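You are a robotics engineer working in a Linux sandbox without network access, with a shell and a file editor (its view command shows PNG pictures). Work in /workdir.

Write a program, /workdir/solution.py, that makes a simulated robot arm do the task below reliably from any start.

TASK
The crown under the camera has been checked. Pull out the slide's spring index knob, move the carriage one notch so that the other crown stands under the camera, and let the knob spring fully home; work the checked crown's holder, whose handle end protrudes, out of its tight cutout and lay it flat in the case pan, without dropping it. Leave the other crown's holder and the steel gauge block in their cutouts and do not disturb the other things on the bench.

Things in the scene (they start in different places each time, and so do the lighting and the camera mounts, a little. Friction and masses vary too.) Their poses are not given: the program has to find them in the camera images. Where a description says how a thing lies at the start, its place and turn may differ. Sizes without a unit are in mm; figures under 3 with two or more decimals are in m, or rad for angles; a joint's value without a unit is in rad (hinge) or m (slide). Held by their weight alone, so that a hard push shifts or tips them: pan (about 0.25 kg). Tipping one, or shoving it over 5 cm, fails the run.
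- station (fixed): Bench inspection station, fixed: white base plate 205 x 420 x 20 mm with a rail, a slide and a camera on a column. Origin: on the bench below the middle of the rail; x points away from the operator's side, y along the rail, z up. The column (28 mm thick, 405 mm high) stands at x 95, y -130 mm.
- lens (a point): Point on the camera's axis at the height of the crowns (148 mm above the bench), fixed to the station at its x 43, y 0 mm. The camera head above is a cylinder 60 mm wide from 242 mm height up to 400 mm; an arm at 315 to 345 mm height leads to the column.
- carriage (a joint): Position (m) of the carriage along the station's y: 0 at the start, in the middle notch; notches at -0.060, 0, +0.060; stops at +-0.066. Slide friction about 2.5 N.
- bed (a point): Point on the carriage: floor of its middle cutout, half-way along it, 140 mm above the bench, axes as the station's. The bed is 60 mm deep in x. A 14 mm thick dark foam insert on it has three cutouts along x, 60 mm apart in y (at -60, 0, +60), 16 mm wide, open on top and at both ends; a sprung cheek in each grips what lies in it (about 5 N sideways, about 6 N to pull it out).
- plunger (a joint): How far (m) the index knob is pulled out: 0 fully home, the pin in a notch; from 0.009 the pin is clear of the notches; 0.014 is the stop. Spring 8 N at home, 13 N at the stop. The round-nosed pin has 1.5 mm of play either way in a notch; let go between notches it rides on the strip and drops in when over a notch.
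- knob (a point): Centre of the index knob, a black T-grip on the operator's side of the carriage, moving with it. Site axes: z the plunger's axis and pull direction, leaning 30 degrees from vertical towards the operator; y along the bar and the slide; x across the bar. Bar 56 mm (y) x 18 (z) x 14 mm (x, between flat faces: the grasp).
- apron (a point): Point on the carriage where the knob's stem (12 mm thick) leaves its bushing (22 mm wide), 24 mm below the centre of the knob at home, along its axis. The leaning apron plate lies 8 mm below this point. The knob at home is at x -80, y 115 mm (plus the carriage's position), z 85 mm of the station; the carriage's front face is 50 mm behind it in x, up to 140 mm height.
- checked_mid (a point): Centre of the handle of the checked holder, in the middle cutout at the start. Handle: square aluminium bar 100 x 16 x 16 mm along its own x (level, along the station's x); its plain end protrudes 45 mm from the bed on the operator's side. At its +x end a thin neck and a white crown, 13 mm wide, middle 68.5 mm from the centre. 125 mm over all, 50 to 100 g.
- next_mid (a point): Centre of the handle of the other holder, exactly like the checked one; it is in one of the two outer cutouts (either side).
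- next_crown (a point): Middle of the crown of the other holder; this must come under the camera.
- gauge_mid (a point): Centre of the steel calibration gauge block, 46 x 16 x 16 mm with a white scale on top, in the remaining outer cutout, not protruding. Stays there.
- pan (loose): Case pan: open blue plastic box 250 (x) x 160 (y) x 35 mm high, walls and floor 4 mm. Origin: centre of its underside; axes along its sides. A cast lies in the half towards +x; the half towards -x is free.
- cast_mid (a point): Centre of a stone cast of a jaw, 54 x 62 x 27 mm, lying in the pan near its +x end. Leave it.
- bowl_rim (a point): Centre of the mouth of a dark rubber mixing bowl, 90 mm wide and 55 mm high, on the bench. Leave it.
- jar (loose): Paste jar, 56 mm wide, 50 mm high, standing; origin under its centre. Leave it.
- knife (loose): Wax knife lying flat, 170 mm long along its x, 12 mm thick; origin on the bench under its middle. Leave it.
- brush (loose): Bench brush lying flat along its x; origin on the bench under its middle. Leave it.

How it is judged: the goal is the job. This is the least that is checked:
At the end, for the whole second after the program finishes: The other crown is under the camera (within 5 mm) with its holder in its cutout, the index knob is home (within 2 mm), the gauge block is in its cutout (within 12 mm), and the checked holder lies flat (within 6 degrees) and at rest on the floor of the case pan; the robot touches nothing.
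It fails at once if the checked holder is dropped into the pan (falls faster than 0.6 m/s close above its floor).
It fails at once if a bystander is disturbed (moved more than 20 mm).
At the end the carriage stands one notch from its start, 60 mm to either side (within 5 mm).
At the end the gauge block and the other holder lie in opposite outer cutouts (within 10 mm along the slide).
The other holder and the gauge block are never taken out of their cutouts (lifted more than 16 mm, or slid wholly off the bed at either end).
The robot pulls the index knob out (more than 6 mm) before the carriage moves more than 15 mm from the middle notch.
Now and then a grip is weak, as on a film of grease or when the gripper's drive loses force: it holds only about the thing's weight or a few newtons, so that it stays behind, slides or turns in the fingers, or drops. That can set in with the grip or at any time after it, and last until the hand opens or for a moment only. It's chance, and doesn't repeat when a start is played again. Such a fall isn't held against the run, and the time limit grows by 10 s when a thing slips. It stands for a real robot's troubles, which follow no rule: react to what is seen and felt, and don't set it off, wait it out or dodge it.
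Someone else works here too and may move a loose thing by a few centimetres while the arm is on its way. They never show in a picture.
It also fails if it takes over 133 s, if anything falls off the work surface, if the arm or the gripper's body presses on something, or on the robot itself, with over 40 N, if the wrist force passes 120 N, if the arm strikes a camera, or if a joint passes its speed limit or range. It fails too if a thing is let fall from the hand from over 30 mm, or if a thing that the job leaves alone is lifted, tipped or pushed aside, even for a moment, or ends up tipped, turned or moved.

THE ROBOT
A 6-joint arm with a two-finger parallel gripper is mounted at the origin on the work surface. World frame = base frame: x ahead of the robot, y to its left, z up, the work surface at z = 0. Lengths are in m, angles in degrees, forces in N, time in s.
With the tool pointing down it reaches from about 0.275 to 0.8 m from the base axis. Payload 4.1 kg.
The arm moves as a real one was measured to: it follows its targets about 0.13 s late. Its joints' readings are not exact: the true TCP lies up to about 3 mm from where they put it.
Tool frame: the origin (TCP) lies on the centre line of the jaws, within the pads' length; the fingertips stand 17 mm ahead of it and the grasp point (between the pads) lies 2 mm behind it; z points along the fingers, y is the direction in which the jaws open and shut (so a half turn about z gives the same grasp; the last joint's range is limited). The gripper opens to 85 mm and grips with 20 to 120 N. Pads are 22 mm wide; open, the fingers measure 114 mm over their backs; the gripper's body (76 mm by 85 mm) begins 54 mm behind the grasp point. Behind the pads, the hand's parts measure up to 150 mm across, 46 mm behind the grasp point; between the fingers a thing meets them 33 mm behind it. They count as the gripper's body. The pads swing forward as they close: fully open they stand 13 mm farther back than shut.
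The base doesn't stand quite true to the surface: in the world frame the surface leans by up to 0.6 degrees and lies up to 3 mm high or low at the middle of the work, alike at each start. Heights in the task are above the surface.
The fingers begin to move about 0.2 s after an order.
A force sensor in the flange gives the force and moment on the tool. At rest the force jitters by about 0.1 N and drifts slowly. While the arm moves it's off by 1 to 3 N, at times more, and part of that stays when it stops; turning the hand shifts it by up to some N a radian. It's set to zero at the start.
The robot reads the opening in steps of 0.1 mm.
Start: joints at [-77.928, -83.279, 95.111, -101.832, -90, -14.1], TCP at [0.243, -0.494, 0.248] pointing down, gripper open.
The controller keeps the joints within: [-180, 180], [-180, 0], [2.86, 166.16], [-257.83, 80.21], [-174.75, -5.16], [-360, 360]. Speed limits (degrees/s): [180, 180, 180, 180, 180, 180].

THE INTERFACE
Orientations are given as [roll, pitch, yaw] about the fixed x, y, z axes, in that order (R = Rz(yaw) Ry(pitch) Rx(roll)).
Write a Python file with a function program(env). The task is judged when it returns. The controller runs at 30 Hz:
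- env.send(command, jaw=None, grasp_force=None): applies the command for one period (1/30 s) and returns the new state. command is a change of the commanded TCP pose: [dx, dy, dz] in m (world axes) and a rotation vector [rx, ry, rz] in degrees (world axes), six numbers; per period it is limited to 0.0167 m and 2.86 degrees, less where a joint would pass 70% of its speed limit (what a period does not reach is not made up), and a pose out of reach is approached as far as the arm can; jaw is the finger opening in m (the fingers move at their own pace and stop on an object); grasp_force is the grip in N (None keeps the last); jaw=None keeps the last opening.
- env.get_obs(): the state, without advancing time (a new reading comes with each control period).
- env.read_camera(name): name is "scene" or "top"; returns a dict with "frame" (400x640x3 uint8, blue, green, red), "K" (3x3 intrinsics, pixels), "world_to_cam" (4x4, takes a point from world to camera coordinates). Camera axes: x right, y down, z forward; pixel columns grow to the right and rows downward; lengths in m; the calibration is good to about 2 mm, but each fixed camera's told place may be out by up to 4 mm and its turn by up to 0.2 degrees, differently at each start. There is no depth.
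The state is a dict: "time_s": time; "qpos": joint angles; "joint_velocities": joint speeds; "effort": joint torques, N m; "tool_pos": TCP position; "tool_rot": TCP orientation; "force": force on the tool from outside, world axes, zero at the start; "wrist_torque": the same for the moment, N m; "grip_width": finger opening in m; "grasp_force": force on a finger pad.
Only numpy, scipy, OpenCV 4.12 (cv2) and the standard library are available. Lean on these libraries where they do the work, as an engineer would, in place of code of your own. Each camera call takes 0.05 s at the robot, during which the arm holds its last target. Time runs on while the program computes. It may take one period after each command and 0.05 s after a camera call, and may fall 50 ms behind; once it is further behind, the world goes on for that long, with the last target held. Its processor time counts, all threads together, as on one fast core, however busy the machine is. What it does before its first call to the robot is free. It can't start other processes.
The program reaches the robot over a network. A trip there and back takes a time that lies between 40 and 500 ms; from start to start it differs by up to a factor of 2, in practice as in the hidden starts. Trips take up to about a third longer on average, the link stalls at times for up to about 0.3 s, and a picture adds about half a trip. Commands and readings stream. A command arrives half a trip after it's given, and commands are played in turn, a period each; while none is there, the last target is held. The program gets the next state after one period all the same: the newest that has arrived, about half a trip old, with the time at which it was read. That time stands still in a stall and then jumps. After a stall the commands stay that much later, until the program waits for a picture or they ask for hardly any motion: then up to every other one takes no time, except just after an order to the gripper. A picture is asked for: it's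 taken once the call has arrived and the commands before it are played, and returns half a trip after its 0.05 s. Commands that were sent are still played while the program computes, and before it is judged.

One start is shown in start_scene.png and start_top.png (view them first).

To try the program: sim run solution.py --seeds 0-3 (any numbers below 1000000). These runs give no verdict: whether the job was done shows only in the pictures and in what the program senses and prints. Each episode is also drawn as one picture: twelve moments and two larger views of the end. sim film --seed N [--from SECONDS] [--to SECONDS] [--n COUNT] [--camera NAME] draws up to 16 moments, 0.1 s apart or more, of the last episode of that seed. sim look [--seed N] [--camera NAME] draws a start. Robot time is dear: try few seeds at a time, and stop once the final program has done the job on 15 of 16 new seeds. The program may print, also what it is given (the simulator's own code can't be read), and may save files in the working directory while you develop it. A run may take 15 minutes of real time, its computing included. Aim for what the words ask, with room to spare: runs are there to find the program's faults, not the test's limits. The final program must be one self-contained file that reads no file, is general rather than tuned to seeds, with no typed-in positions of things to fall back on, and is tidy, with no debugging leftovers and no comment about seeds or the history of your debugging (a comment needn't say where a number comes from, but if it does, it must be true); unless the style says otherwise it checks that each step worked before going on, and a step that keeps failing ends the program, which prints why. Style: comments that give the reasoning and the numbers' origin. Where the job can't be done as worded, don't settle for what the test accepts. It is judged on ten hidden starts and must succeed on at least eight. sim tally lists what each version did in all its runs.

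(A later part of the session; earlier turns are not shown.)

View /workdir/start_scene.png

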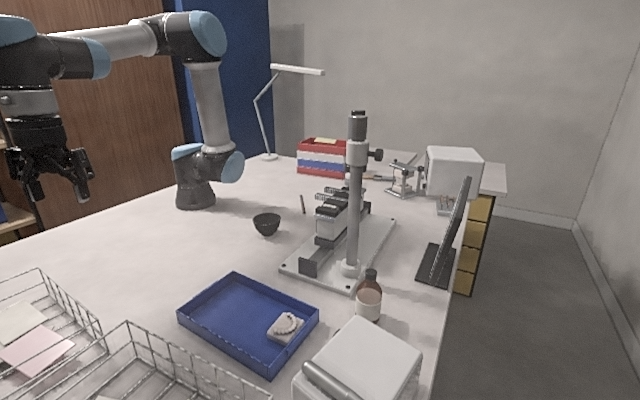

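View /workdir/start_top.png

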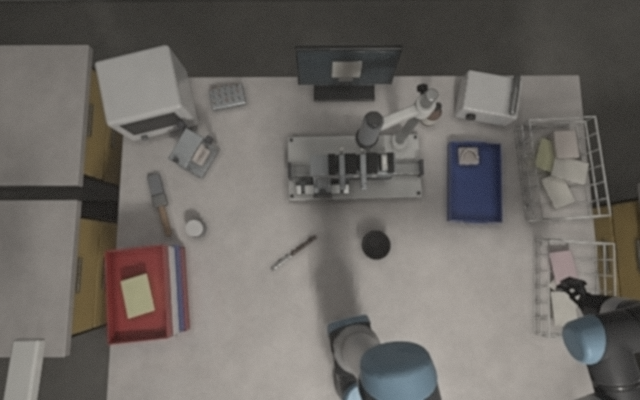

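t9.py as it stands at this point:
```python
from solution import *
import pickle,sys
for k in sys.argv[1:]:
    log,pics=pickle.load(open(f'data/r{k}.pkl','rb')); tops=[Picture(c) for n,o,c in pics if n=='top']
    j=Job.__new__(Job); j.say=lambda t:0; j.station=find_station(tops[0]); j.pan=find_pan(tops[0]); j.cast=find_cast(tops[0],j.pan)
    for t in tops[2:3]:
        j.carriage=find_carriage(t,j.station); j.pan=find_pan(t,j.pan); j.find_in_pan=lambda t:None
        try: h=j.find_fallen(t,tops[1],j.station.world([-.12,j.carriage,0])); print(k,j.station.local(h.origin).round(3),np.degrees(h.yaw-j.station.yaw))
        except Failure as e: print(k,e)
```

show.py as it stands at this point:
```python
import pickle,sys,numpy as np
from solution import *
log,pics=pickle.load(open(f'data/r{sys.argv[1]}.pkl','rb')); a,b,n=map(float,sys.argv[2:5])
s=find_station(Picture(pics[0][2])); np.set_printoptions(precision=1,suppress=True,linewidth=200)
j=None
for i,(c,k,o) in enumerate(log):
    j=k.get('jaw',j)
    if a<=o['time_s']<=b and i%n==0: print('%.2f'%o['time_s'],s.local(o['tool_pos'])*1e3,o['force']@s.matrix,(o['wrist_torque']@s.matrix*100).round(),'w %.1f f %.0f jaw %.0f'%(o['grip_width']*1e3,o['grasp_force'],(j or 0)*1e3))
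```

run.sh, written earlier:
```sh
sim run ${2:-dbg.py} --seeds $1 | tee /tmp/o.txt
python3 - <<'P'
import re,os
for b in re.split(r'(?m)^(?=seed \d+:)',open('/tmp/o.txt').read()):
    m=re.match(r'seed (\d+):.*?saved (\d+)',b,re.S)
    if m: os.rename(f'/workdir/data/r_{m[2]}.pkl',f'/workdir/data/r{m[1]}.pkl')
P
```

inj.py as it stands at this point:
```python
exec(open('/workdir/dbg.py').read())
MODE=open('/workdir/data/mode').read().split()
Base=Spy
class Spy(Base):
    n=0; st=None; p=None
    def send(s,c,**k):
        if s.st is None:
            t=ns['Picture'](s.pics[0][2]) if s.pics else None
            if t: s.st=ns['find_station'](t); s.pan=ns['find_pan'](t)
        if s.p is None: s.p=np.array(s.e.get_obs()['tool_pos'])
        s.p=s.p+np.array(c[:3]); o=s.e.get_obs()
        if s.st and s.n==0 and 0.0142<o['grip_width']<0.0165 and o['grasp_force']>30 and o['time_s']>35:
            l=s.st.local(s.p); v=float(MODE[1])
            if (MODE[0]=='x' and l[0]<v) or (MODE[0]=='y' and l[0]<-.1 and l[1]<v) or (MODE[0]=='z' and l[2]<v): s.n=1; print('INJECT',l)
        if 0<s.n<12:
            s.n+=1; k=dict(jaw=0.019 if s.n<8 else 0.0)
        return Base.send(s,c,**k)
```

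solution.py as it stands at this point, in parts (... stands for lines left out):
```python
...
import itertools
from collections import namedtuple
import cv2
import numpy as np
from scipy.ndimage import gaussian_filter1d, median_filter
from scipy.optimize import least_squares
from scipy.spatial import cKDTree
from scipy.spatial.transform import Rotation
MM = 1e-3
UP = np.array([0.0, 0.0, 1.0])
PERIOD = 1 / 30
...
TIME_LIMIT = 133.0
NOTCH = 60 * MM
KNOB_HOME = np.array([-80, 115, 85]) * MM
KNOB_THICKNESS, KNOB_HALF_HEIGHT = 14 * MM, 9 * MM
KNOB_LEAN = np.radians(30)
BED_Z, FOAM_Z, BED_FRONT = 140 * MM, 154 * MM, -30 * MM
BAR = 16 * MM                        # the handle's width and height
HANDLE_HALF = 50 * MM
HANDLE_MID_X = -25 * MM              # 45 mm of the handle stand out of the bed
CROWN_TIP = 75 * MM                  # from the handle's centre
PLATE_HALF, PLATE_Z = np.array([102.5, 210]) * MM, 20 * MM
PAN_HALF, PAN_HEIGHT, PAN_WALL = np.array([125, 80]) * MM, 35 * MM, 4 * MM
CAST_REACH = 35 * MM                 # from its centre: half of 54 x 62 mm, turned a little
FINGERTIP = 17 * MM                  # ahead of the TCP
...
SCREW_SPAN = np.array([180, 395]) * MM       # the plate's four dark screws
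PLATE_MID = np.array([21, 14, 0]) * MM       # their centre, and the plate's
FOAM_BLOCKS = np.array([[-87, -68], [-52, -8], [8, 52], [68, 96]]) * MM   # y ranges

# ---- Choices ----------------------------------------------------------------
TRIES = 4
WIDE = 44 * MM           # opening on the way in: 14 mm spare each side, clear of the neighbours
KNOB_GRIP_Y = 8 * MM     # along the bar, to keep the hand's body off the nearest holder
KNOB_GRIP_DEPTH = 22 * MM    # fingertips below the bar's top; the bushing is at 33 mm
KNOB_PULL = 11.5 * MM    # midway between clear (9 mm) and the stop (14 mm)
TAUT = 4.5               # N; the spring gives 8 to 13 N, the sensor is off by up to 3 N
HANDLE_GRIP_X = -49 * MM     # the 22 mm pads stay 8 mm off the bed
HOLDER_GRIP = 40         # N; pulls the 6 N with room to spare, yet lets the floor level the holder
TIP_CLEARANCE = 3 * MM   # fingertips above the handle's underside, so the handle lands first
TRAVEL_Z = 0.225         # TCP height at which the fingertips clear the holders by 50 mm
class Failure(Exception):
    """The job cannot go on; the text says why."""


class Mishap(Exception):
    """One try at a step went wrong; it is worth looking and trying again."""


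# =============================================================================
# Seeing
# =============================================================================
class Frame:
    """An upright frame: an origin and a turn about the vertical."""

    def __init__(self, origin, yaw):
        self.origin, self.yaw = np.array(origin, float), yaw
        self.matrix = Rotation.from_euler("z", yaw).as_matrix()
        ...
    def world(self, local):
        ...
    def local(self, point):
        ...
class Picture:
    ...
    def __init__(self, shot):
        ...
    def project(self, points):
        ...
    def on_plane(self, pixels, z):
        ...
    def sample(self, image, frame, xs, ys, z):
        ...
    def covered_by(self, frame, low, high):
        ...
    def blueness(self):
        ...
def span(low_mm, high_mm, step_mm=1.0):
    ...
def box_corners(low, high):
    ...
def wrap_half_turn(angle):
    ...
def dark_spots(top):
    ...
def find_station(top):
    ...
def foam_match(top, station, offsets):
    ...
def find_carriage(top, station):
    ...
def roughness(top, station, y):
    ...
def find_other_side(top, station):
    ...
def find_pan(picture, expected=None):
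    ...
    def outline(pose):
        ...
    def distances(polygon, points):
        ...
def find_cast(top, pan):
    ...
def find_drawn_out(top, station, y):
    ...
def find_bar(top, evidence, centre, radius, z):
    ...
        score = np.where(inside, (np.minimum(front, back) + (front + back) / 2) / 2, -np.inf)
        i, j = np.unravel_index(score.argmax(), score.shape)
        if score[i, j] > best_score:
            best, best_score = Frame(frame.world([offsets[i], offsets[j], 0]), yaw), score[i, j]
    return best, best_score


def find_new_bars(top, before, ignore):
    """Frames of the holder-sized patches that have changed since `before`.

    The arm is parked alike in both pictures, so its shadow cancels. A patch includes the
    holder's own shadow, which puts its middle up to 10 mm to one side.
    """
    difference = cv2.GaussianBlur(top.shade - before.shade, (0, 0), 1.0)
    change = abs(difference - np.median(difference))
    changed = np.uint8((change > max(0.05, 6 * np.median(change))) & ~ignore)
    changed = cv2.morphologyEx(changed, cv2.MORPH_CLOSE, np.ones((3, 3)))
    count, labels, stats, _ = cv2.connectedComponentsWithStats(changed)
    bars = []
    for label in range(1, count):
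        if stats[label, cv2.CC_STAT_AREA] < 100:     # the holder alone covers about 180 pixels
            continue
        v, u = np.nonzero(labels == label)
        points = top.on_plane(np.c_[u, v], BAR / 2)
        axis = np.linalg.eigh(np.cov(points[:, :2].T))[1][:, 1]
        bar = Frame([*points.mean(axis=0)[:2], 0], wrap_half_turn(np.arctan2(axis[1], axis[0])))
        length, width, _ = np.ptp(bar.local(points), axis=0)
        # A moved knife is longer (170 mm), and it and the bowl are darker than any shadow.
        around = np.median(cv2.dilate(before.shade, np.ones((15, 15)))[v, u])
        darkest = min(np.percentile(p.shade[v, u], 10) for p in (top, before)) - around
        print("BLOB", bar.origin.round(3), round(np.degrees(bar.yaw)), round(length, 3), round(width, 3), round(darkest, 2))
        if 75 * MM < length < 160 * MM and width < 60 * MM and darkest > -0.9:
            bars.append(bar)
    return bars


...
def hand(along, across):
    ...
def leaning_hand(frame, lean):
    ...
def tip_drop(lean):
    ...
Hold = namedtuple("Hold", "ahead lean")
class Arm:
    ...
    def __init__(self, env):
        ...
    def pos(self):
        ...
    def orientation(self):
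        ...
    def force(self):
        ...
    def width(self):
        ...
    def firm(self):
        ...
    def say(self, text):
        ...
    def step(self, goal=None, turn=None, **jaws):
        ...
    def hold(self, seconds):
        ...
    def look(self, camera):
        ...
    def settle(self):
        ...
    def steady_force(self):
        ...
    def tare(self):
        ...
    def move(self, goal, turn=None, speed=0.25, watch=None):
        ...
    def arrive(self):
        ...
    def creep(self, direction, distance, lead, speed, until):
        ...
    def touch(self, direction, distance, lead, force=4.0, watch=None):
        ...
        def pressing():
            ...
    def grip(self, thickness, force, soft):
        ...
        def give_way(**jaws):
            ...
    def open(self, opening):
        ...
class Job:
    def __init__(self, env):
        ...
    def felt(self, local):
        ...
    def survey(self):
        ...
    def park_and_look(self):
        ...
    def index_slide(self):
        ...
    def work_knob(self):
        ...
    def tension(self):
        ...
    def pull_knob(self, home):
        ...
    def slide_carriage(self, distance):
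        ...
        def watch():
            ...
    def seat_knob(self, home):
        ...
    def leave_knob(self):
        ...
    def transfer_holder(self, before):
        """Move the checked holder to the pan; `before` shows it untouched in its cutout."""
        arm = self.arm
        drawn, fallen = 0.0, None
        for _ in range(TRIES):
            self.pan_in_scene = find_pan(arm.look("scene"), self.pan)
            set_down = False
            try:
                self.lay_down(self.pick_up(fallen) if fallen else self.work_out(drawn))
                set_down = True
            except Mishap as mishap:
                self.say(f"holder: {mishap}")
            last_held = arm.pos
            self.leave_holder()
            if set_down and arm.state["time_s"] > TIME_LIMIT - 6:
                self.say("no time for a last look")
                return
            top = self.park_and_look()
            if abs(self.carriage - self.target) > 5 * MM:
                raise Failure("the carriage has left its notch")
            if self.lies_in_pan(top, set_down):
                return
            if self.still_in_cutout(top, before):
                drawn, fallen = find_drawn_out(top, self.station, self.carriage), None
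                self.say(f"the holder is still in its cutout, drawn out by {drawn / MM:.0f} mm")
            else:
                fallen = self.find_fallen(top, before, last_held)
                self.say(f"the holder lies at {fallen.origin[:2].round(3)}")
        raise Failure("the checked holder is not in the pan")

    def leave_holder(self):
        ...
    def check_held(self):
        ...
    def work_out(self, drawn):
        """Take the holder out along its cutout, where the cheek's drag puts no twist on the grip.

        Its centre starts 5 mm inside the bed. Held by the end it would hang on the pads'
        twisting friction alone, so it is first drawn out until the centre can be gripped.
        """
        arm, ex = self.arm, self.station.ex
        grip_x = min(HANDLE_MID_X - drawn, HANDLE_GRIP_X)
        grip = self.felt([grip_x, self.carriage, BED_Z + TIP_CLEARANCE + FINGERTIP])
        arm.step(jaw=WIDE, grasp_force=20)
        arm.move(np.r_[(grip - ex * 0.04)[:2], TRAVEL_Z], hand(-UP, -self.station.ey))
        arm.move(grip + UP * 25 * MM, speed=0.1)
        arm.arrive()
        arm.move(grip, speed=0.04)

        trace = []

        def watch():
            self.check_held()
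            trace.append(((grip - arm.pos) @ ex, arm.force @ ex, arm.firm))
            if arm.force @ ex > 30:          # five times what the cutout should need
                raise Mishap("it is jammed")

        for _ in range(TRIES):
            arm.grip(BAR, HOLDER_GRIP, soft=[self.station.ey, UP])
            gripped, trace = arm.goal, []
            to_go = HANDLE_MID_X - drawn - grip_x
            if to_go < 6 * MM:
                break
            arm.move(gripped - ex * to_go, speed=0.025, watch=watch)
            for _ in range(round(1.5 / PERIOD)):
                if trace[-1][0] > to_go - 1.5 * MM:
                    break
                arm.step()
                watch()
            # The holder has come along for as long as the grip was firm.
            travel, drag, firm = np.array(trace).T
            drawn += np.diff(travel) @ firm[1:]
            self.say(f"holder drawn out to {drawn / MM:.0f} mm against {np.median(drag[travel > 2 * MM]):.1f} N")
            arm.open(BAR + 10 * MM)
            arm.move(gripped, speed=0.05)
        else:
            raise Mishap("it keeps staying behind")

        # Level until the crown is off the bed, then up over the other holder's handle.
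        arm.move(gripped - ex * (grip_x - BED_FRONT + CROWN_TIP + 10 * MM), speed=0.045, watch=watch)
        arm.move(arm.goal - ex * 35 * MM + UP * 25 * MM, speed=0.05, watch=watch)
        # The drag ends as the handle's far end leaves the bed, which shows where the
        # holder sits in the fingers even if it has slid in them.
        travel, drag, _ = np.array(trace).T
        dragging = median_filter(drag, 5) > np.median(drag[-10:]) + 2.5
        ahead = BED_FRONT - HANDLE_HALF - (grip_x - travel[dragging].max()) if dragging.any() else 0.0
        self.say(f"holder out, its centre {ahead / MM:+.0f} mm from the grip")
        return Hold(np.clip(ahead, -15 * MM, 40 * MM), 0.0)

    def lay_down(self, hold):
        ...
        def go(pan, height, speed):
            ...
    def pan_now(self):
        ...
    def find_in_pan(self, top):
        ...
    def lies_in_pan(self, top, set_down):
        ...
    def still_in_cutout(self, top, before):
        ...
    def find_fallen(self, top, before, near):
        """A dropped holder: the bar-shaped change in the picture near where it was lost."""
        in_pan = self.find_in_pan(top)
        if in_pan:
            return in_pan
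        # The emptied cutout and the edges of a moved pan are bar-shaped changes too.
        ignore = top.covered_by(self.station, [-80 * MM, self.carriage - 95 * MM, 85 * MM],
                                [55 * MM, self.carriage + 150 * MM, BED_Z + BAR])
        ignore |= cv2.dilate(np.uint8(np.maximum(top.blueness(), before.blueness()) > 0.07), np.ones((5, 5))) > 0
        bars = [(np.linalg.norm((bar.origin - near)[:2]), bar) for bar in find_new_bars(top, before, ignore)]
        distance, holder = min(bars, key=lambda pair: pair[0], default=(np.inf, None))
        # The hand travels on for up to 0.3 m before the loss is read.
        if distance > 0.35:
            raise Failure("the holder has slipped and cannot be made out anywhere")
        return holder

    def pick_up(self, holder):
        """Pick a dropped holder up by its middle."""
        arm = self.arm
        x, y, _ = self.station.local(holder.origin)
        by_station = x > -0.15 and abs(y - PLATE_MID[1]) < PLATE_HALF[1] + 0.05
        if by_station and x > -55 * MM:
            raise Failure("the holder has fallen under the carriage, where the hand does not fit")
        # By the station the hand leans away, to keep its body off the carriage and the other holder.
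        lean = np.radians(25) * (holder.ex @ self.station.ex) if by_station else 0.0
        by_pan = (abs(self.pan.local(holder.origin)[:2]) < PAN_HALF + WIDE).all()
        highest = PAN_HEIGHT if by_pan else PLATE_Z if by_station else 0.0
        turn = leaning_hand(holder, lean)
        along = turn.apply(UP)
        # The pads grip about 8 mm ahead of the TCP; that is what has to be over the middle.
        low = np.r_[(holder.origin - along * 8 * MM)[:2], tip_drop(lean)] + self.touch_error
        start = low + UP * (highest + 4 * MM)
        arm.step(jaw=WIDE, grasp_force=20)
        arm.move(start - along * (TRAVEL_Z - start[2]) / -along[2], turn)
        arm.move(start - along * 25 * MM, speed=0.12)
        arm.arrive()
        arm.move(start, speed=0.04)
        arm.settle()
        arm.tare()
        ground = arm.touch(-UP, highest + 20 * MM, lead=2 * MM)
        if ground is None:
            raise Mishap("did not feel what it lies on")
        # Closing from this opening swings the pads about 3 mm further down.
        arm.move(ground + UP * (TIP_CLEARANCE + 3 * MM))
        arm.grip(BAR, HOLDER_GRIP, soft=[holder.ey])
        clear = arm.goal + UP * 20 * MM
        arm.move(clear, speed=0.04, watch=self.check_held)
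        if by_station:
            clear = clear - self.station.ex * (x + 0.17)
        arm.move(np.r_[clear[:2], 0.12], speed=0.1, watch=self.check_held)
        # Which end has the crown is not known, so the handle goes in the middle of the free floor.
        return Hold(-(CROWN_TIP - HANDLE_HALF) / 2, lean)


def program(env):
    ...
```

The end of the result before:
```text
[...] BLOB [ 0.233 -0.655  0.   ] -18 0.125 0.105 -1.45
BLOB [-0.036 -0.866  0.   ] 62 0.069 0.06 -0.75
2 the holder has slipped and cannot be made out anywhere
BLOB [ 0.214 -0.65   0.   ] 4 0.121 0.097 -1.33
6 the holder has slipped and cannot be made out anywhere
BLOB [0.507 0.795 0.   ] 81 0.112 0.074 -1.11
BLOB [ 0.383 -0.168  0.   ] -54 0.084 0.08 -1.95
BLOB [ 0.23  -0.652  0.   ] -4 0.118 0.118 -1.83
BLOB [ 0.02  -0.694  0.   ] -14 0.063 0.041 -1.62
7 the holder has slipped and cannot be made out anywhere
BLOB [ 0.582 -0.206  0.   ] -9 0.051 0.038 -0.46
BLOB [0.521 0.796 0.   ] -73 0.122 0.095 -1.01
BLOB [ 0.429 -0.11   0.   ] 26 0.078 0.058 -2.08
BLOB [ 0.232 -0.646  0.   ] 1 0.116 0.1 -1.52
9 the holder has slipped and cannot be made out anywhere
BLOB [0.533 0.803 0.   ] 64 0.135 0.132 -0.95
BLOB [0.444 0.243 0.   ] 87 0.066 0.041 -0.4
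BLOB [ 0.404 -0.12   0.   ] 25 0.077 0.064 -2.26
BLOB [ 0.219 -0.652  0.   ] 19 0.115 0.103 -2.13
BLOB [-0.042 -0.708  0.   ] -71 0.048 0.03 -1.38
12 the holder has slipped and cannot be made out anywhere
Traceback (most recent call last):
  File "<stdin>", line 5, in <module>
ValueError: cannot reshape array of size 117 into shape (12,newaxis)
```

```bash
cd /workdir; cat > t10.py <<'E'
from solution import *
import pickle
ims=[]
for i in range(0,40,2):
    t=Picture(pickle.load(open(f'data/s{i}.pkl','rb'))['top'][0]); c=cv2.GaussianBlur(t.colour,(0,0),.8)[200:300,230:350]
    b,g,r=cv2.split(c); red=(r-g)/(r+10); red-=np.median(red); sh=t.shade[200:300,230:350]; sh=sh-cv2.morphologyEx(sh,cv2.MORPH_CLOSE,np.ones((9,9)))
    print(i,red.max().round(2),sh.min().round(2),end=' | ')
    ims.append(np.vstack([t.colour[200:300,230:350]*1.3,np.dstack([red*1500+60]*3)]))
cv2.imwrite('/tmp/a.png',cv2.resize(np.clip(np.vstack([np.hstack(ims[i:i+10]) for i in(0,10)]),0,255).astype(np.uint8),None,fx=1.6,fy=1.6))
E
python3 t10.py
```

View /tmp/a.png

```text
0 0.06 -1.04 | 2 0.08 -0.98 | 4 0.07 -0.95 | 6 0.05 -0.9 | 8 0.09 -1.15 | 10 0.05 -0.82 | 12 0.06 -1.39 | 14 0.06 -0.99 | 16 0.09 -0.92 | 18 0.07 -0.95 | 20 0.06 -1.12 | 22 0.06 -1.0 | 24 0.09 -1.13 | 26 0.04 -1.09 | 28 0.08 -0.95 | 30 0.08 -0.85 | 32 0.07 -1.01 | 34 0.04 -0.75 | 36 0.08 -0.91 | 38 0.06 -0.77 |
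```

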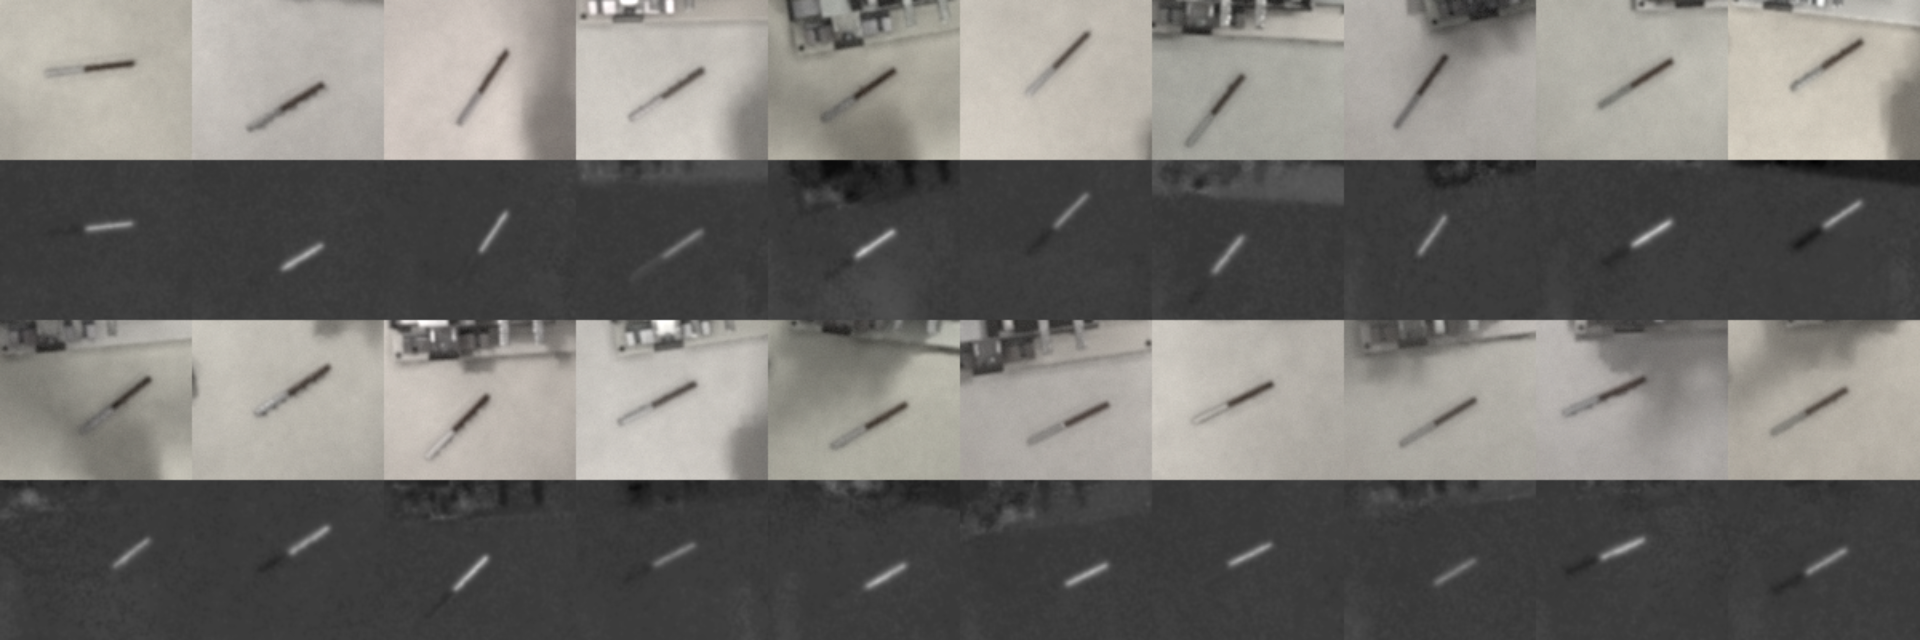

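```bash
cd /workdir; python3 - <<'E'
s=open('solution.py').read()
def rep(a,b,n=1):
    global s
    assert s.count(a)==n,(a,s.count(a)); s=s.replace(a,b)
def between(a,b,new):
    global s
    i=s.index(a); j=s.index(b,i); s=s[:i]+new+s[j:]
between("def find_new_bars(","# =============================================================================\n# Moving",'''def bystanders(top, near, radius):
    """The pixels of the pan, the bowl and the knife, whose moving also makes bar-shaped changes."""
    blue_or_black = (top.blueness() > 0.07) | (top.shade < np.percentile(top.shade, 75) - 1.3)
    mask = cv2.dilate(np.uint8(blue_or_black), np.ones((5, 5))) > 0
    # The knife is found by its brown handle; its blade goes on for 85 mm at one end.
    _, green, red = cv2.split(top.colour)
    handle, ridge = find_bar(top, (red - green) / (red + 10), near, radius + 0.1, 6 * MM)
    if ridge > 0.012:
        mask |= top.covered_by(handle, [-0.14, -16 * MM, 0], [0.14, 16 * MM, 0])
    return mask


def find_new_bar(top, before, ignore, near, radius):
    """The holder as a bar-shaped change since `before`, or None.

    The arm is parked alike in both pictures, so its own shadow cancels.
    """
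    ignore = ignore | bystanders(top, near, radius) | bystanders(before, near, radius)
    change = abs(cv2.GaussianBlur(top.shade - before.shade, (0, 0), 0.8))
    change[ignore] = np.median(change)
    bar, ridge = find_bar(top, change, near, radius, BAR / 2)
    print("RIDGE", ridge)
    if ridge < 0.04:
        return None
    # The ridge may be the holder's shadow, which lies along it. The middle of the two
    # together is within about 10 mm of the holder.
    ys = span(-30, 30)
    profile = top.sample(change, bar, span(-40, 40, 2), ys, BAR / 2).mean(axis=0)
    changed = ys[profile > profile.min() + 0.25 * np.ptp(profile)]
    return Frame(bar.world([0, (changed[0] + changed[-1]) / 2, 0]), bar.yaw)


''')
between("        # The emptied cutout and the edges of a moved pan","    def pick_up(",'''        # The emptied cutout is a bar-shaped change too.
        carriage = top.covered_by(self.station, [-80 * MM, self.carriage - 95 * MM, 85 * MM],
                                  [55 * MM, self.carriage + 150 * MM, BED_Z + BAR])
        holder = find_new_bar(top, before, carriage, near, 0.2)
        if holder is None:
            raise Failure("the holder has slipped and cannot be made out anywhere")
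        return holder

''')
rep("""            last_held = arm.pos
""","""            last_held = arm.pos      # the reading in which the loss showed
""")
rep("""        arm.step(jaw=WIDE, grasp_force=20)
        arm.move(start - along""","""        arm.step(jaw=WIDER, grasp_force=20)
        arm.move(start - along""")
rep("PAN_HALF + WIDE)","PAN_HALF + WIDER)")
rep("highest + 20 * MM, lead=2 * MM)","highest + 24 * MM, lead=1.2 * MM)")
rep("""about 3 mm further down.
        arm.move(ground + UP * (TIP_CLEARANCE + 3 * MM))""","""about 5 mm further down.
        arm.move(ground + UP * (TIP_CLEARANCE + 5 * MM))""")
rep("start = low + UP * (highest + 4 * MM)","start = low + UP * (highest + 1 * MM)      # the open pads stand 5 mm back")
rep("KNOB_GRIP_Y =","WIDER = 60 * MM          # for a dropped holder, whose place is less sure\nKNOB_GRIP_Y =")
open('solution.py','w').write(s)
E
python3 t9.py 19 11 1 2 6 7 9 12; python3 - <<'E'
from solution import *
import pickle,time
R=[]
for i in range(0,40,2):
    t=Picture(pickle.load(open(f'data/s{i}.pkl','rb'))['top'][0]); s=find_station(t); _,g,r=cv2.split(t.colour); t0=time.time()
    h,x=find_bar(t,(r-g)/(r+10),s.world([-.12,0,0]),.3,.006); print(h.origin[:2].round(2),round(x,3),round(time.time()-t0,2),end='|')
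E
```

```text
RIDGE 0.37162852
19 [-0.125 -0.043  0.   ] -3.533209915127526
RIDGE 0.102413066
11 [-0.215  0.03   0.   ] 3.109716496889743
RIDGE 0.01357602
1 the holder has slipped and cannot be made out anywhere
RIDGE 0.08030538
2 [-0.048 -0.193  0.   ] -0.9938360134531117
RIDGE 0.01618965
6 the holder has slipped and cannot be made out anywhere
RIDGE 0.023878023
7 the holder has slipped and cannot be made out anywhere
RIDGE 0.02806717
9 the holder has slipped and cannot be made out anywhere
RIDGE 0.049221493
12 [-0.097  0.097  0.   ] 72.04657317610742
[0.4  0.15] 0.043 0.49|[0.34 0.15] 0.051 0.53|[0.39 0.17] 0.045 0.52|[0.37 0.16] 0.031 0.55|[0.36 0.15] 0.055 0.54|[0.4  0.15] 0.033 0.52|[0.34 0.22] 0.043 0.57|[0.35 0.2 ] 0.038 0.49|[0.4  0.17] 0.059 0.46|[0.4  0.17] 0.042 0.48|[0.37 0.1 ] 0.037 0.45|[0.41 0.16] 0.045 0.57|[0.34 0.22] 0.055 0.54|[0.37 0.19] 0.029 0.5|[0.35 0.16] 0.05 0.51|[0.36 0.13] 0.047 0.44|[0.36 0.19] 0.045 0.47|[0.35 0.15] 0.028 0.46|[0.38 0.18] 0.05 0.49|[0.35 0.2 ] 0.037 0.52|
```

```bash
cd /workdir; python3 - <<'E'
s=open('solution.py').read()
def rep(a,b,n=1):
    global s
    assert s.count(a)==n,(a,s.count(a)); s=s.replace(a,b)
def between(a,b,new):
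    global s
    i=s.index(a); j=s.index(b,i); s=s[:i]+new+s[j:]
between("    # The knife is found by","    return mask",'''    # The knife is found by its brown handle (ridge 0.03 to 0.06), which is half its 170 mm.
    # The blade is at the end where the picture has more contrast.
    _, green, red = cv2.split(top.colour)
    handle, ridge = find_bar(top, (red - green) / (red + 10), near, radius + 0.1, 6 * MM)
    if ridge > 0.015:
        blade = max((-1, 1), key=lambda end: abs(np.diff(
            top.sample(top.shade, handle, end * span(55, 115, 2), span(-14, 14, 2), 6 * MM).mean(axis=0))).sum())
        mask |= top.covered_by(handle, [-55 * MM * blade, -16 * MM, 0], [140 * MM * blade, 16 * MM, 0])
''')
between("    if ridge < 0.04:","# =============================================================================\n# Moving",'''    if ridge < 0.05:
        return None
    # The ridge may be the holder's shadow, which lies along it. The middle of the whole
    # changed patch is within about 10 mm of the holder's.
    xs, ys = span(-90, 90, 2), span(-30, 30, 2)
    patch = cv2.blur(top.sample(change, bar, xs, ys, BAR / 2), (3, 5)) > 0.06
    _, labels = cv2.connectedComponents(np.uint8(patch))
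    i, j = np.nonzero(labels == 1 + np.bincount(labels[patch] - 1, minlength=1).argmax())
    if len(i) < 200:                         # half the handle's own area
        return None
    points = np.array([xs[i], ys[j], 0 * i])
    axis = np.linalg.eigh(np.cov(points))[1][:, 2]
    return Frame(bar.world(points.mean(axis=1)), wrap_half_turn(bar.yaw + np.arctan2(axis[1], axis[0])))


''')
open('solution.py','w').write(s)
E
python3 t9.py 19 11 2 12
sed -i "s/l\[0\]<-.1 and l\[1\]<v/l[1]<v and l[2]<.19/; s/if s.n<8 else 0.0)/if s.n<8 else 0.0) if 'jaw' not in k else k/" inj.py
echo "x -0.112" > data/mode; bash run.sh 19 inj.py;  echo "y -0.22" > data/mode; bash run.sh 12 inj.py; echo "z 0.09" > data/mode; bash run.sh 39 inj.py
```

```text
RIDGE 0.37162852
19 [-0.132 -0.051  0.   ] -2.606325356813453
RIDGE 0.14376757
11 [-0.181  0.026  0.   ] -8.64592536260477
RIDGE 0.08030538
2 [-0.055 -0.184  0.   ] -7.044496043190766
RIDGE 0.049221493
12 the holder has slipped and cannot be made out anywhere
seed 19: ran (103.12 s, 1.69 s of it while the program computed)
  peaks (forces smoothed over 0.04 s; joint_speed as a share of its limit): {'wrist_N': 36.49, 'joint_speed': 0.44}
  printed:
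      0.7 s  station at [0.635 0.016], turned -5.5 degrees; the carriage has to go to -60 mm
     21.0 s  knob out 11.5 mm against 13.4 N
     27.4 s  knob eased in to 1.8 mm, the spring still pulling with 9.3 N
     33.5 s  carriage seen at -59.5 mm
     44.8 s  holder drawn out to 23 mm against 4.5 N
    INJECT [-0.11240214 -0.06071528  0.15938237]
     52.3 s  holder: it slipped from the fingers
     57.4 s  PANRIDGE 0.021
     57.4 s  PANRIDGE 0.021
    RIDGE 0.3692823
     57.4 s  the holder lies at [ 0.498 -0.022]
     96.1 s  holder set down -4.9 mm from the expected height
    101.4 s  PANRIDGE 0.100
    101.4 s  done: the other crown is under the camera and the checked holder lies in the pan
    saved 8991323
seed 19 drawn, picture: /workdir/pics/film_56_19.png
1 run
seed 12: ran (109.58 s, 1.73 s of it while the program computed)
  peaks (forces smoothed over 0.04 s; joint_speed as a share of its limit): {'wrist_N': 27.67, 'joint_speed': 0.56}
  printed:
      0.7 s  station at [0.535 0.151], turned -3.0 degrees; the carriage has to go to -60 mm
     22.1 s  knob out 11.5 mm against 13.6 N
     29.3 s  knob eased in to 1.8 mm, the spring still pulling with 9.6 N
     36.3 s  carriage seen at -59.5 mm
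     48.7 s  holder drawn out to 23 mm against 5.0 N
     56.9 s  holder out, its centre -5 mm from the grip
    INJECT [-0.06781128 -0.22425337  0.16152066]
     59.0 s  holder: it slipped from the fingers
     64.4 s  PANRIDGE 0.025
     64.4 s  PANRIDGE 0.025
    RIDGE 0.37488177
     64.4 s  the holder lies at [ 0.51 -0.16]
     84.3 s  the grip is weak (4 N): gripping again
    101.9 s  holder set down -4.6 mm from the expected height
    107.9 s  PANRIDGE 0.180
    107.9 s  done: the other crown is under the camera and the checked holder lies in the pan
    saved 8984020
seed 12 drawn, picture: /workdir/pics/film_57_12.png
1 run
seed 39: ran (64.97 s, 0.23 s of it while the program computed)
  peaks (forces smoothed over 0.04 s; joint_speed as a share of its limit): {'wrist_N': 25.32, 'joint_speed': 0.47}
  printed:
      0.8 s  station at [0.626 0.153], turned 0.1 degrees; the carriage has to go to -60 mm
     20.9 s  knob out 11.5 mm against 13.2 N
     27.5 s  knob eased in to 1.8 mm, the spring still pulling with 9.7 N
     34.5 s  carriage seen at -59.5 mm
     46.3 s  holder drawn out to 23 mm against 5.2 N
     54.1 s  holder out, its centre -1 mm from the grip
    INJECT [-0.07534268 -0.50584396  0.08767086]
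     58.0 s  holder: it slipped from the fingers
     63.3 s  PANRIDGE 0.210
     63.3 s  done: the other crown is under the camera and the checked holder lies in the pan
    saved 9342162
seed 39 drawn, picture: /workdir/pics/film_58_39.png
1 run
```

```bash
cd /workdir; python3 -c "
import cv2,numpy as np
cv2.imwrite('/tmp/a.png',np.vstack([cv2.imread(f'pics/{n}.png')[450:] for n in('film_56_19','film_57_12','film_58_39')]))"; python3 show.py 19 62 97 18
```

View /tmp/a.png

```text
62.40 [-224.2  -48.6  224.9] [ 0.  -0.5 -1. ] [ 8. 67.  4.] w 59.9 f 0 jaw 60
62.94 [-203.3  -48.4  181.6] [-0.7  1.2 -1.9] [ 4. 67.  1.] w 59.9 f 0 jaw 60
64.28 [-148.4  -51.1   62.8] [-0.7  0.1 -0.7] [ 3. 67.  1.] w 59.9 f 0 jaw 60
64.85 [-145.9  -51.2   57.7] [ 0.1 -0.  -1.1] [ 3. 66. -0.] w 59.9 f 0 jaw 60
66.10 [-137.9  -51.6   40.1] [-0.5  0.9 -0.1] [ 3. 68.  0.] w 59.9 f 0 jaw 60
66.73 [-137.9  -51.6   38.9] [-1.1  0.4  0.3] [ 4. 69.  1.] w 59.9 f 0 jaw 60
67.29 [-137.9  -51.6   37.8] [-1.2  0.1 -0.1] [ 4. 69.  2.] w 59.9 f 0 jaw 60
67.93 [-137.9  -51.6   36.5] [-0.9  0.1 -0.2] [ 4. 69.  0.] w 59.9 f 0 jaw 60
68.49 [-137.9  -51.6   35.2] [-0.1  0.2 -0.3] [ 4. 68.  0.] w 59.9 f 0 jaw 60
69.09 [-137.9  -51.6   33.9] [-0.2 -0.3 -0.6] [ 4. 68.  1.] w 59.9 f 0 jaw 60
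69.69 [-137.9  -51.6   32.7] [-0.4 -0.1 -0.6] [ 4. 68.  1.] w 59.9 f 0 jaw 60
70.31 [-137.9  -51.6   31.4] [ 0.1  0.6 -0.4] [ 4. 68.  0.] w 59.9 f 0 jaw 60
70.92 [-137.9  -51.6   30.1] [0.1 0.9 0.3] [ 4. 68.  1.] w 59.9 f 0 jaw 60
71.53 [-137.9  -51.6   28.9] [-0.5  1.1 -0.2] [ 4. 68. -1.] w 59.9 f 0 jaw 60
72.13 [-137.9  -51.6   27.7] [-0.3 -0.1 -0.5] [ 4. 68.  1.] w 59.9 f 0 jaw 60
72.72 [-137.9  -51.6   26.5] [-0.2  0.2 -0.9] [ 3. 68.  1.] w 59.9 f 0 jaw 60
73.30 [-137.9  -51.6   25.3] [-0.9 -0.4 -1.2] [ 3. 67.  2.] w 59.9 f 0 jaw 60
73.92 [-137.9  -51.6   24.1] [-0.2  0.1 -0.4] [ 3. 68.  1.] w 59.9 f 0 jaw 60
74.49 [-137.9  -51.6   22.8] [-0.7  0.  -0.5] [ 3. 68.  1.] w 59.9 f 0 jaw 60
75.13 [-137.9  -51.6   21.5] [-0.6  0.3 -0.7] [ 2. 67.  1.] w 59.9 f 0 jaw 60
75.66 [-137.9  -51.6   20.4] [-0.6  0.2 -1. ] [ 4. 68.  0.] w 59.9 f 0 jaw 60
76.34 [-137.9  -51.6   19. ] [-1.1  0.2  0.3] [ 3. 69.  1.] w 59.9 f 0 jaw 60
76.92 [-137.9  -51.6   17.6] [-0.9  0.9 -1.5] [ 3. 67.  1.] w 59.9 f 0 jaw 60
77.53 [-137.9  -51.6   16.2] [-0.2  1.  -0.2] [ 4. 69. -1.] w 59.9 f 0 jaw 60
78.12 [-137.9  -51.6   15.1] [-0.5 -0.  -0.9] [ 3. 68.  0.] w 59.9 f 0 jaw 60
78.72 [-137.9  -51.6   13.8] [-0.2  0.6 -0.7] [ 3. 69.  0.] w 59.9 f 0 jaw 60
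79.34 [-137.9  -51.6   12.5] [-0.3  0.5 -1.1] [ 3. 67. -0.] w 59.9 f 0 jaw 60
79.92 [-137.7  -51.6   11.7] [-9.8  1.4 13.6] [ 35. 146.  16.] w 59.9 f 7 jaw 60
81.19 [-137.8  -51.6   20. ] [-0.6  0.4 -1. ] [ 3. 67.  1.] w 59.9 f 0 jaw 29
81.79 [-137.8  -51.6   20. ] [-0.9  0.9 -1.4] [ 3. 67. -0.] w 53.0 f 0 jaw 25
82.38 [-137.8  -51.6   20. ] [-0.4  0.3 -1.1] [-2. 66. -2.] w 24.7 f 0 jaw 20
82.95 [-137.8  -51.6   20. ] [-0.9 -0.1 -1.2] [-2. 66. -2.] w 20.7 f 0 jaw 15
83.58 [-137.8  -51.6   20. ] [-1.   0.7 -1. ] [ 1. 69.  0.] w 15.8 f 9 jaw 0
84.78 [-137.7  -51.7   20.1] [-1.4  0.3  0.3] [ 2. 64.  1.] w 15.1 f 41 jaw 0
85.38 [-137.9  -51.6   26.7] [-1.   0.4 -2.4] [ 4. 79.  0.] w 15.1 f 41 jaw 0
85.94 [-145.1  -51.6   54.9] [-0.1  0.8 -1.9] [ 4. 76.  1.] w 15.1 f 41 jaw 0
86.62 [-175.3  -52.1  119.4] [ 0.5  0.5 -1.7] [11. 76.  3.] w 15.1 f 41 jaw 0
87.22 [-173.9 -153.9  122. ] [-1.9  2.6 -4.2] [ 5. 78.  2.] w 15.1 f 41 jaw 0
87.77 [-171.9 -305.5  125.3] [-0.6 -0.2 -1.6] [-12.  78.  -3.] w 15.1 f 41 jaw 0
89.10 [-171.6 -346.    86.1] [-0.8 -0.3 -1.2] [-5. 80.  1.] w 15.1 f 41 jaw 0
89.67 [-171.5 -346.    79. ] [-0.1  0.5 -0.5] [-5. 77.  0.] w 15.1 f 41 jaw 0
90.92 [-171.3 -346.    31.1] [-0.8  0.6 -0.8] [-5. 78.  0.] w 15.1 f 41 jaw 0
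91.54 [-171.3 -346.    30.6] [-1. -0. -1.] [-6. 78.  1.] w 15.1 f 41 jaw 0
92.02 [-171.3 -346.    29.2] [-0.5 -0.1 -1.2] [-6. 79.  0.] w 15.1 f 41 jaw 0
92.74 [-171.3 -346.    27.6] [-0.4  0.8 -1.5] [-5. 78.  0.] w 15.1 f 41 jaw 0
93.37 [-171.3 -346.    25.7] [ 0.   0.2 -1.9] [-6. 77. -0.] w 15.1 f 41 jaw 0
93.92 [-171.3 -346.    24.1] [ 0.4  0.4 -1.1] [-6. 78. -0.] w 15.1 f 41 jaw 0
94.47 [-171.3 -346.    22.7] [-0.8  0.  -1.8] [-6. 77.  2.] w 15.1 f 41 jaw 0
95.07 [-171.2 -346.1   21.4] [-1.3  0.8  2.8] [12. 71.  4.] w 15.1 f 41 jaw 0
96.36 [-171.1 -346.2   21.2] [-0.9 -0.2  3.4] [-6. 54.  0.] w 15.1 f 41 jaw 30
96.95 [-171.3 -346.    21. ] [-1.   0.  -0.6] [-5. 69. -0.] w 30.0 f 0 jaw 30
```

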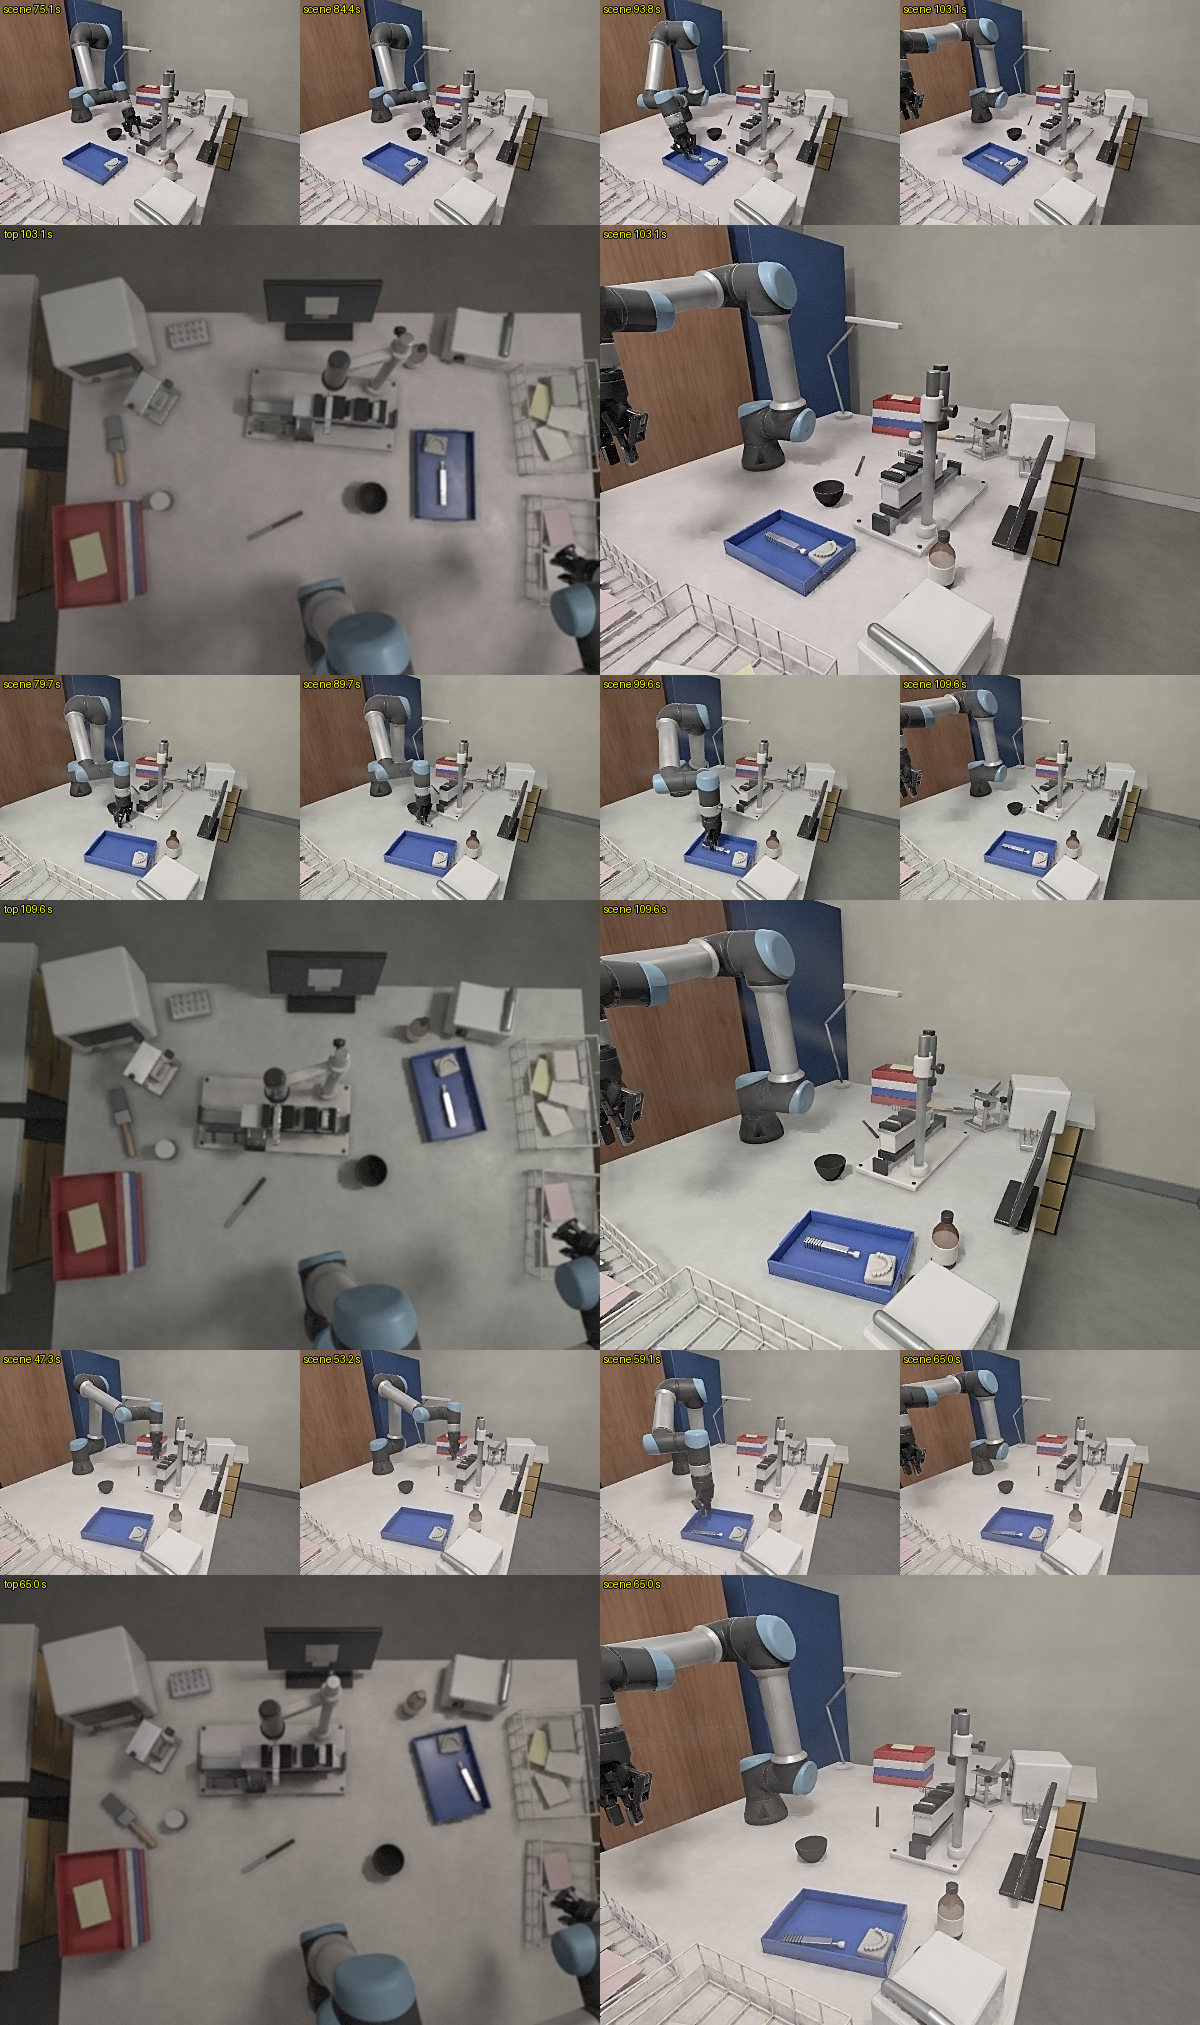

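```bash
cd /workdir; cat > t11.py <<'E'
from solution import *
import pickle,glob,re
for f in sorted(glob.glob('data/r[0-9]*.pkl')):
    log,pics=pickle.load(open(f,'rb')); p0=find_pan(Picture(pics[0][2])); tops=[find_pan(Picture(c),p0) for n,o,c in pics if n=='top']
    ref=None; out=[]
    for n,o,c in pics:
        if n!='scene': continue
        if np.linalg.norm(o['tool_pos']-[.243,-.494,.248])<.01: ref=find_pan(Picture(c),tops[1])
        elif o['tool_pos'][1]<-.22 and ref:
            q=find_pan(Picture(c),tops[1]); out.append(None if q is None else (round(o['tool_pos'][2]*1e3),*((q.origin-ref.origin)[:2]*1e3).round().astype(int).tolist(),round(float(np.degrees(q.yaw-ref.yaw)),1)))
    print(f[5:-4],[((t.origin-p0.origin)[:2]*1e3).round().astype(int).tolist() for t in tops[1:]],out)
E
python3 t11.py
```

```text
r1 [[0, 0], [0, 0]] [(83, 0, 0, 0.0), (29, 0, 0, -0.2), (22, -1, 0, 0.1)]
r10 [[0, 0], [0, 0], [0, 0]] [(83, 0, 0, 0.0), (29, -1, 1, -0.0), (20, -1, 1, -0.0)]
r11 [[0, 0], [0, 0], [0, 0]] []
r12 [[0, 0], [0, 0], [0, 0]] [(84, 0, 0, -0.4), (29, 0, 0, -0.4), (20, 0, 0, -0.3)]
r19 [[0, 0], [0, 0], [0, 0]] [(86, 0, 0, 0.2), (31, 0, 0, 0.2), (21, 0, 0, 0.1)]
r2 [[0, 0], [0, 0]] [(84, 0, 1, -0.1), (30, -1, 0, -0.1), (25, -1, 1, -0.5)]
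r3 [[0, 0], [0, 0], [0, 0]] [(83, 0, 0, 0.2), (29, 0, 0, 0.0), (20, 0, 1, -0.2)]
r39 [[0, 0], [0, 0]] [(84, 0, 0, -0.2)]
r4 [[0, 0], [0, 0], [0, 0]] [(83, -1, 0, -0.0), (29, -1, 0, -0.1), (20, -1, 0, -0.1)]
r5 [[0, 0], [0, 0], [0, 0]] [(83, 0, 0, 0.0), (29, 0, 0, 0.1), (21, 0, 0, 0.1)]
r6 [[0, 0], [0, 0], [0, 0]] [(84, -1, 0, -0.0), (30, -1, 0, -0.0), (25, -1, 0, -0.0)]
r7 [[0, 0], [0, 0], [0, 0]] [(83, 0, 0, 0.3), (29, 1, 0, 0.4), (22, 0, 0, 0.4)]
r8 [[0, 0], [0, 0], [0, 0]] [(84, 0, 0, 0.0), (30, -1, 0, 0.1), (20, -1, 0, 0.0)]
r9 [[0, 0], [1, 0]] [(83, 0, 0, 0.0), (29, 0, 0, 0.3), (22, 0, 0, -0.0)]
```

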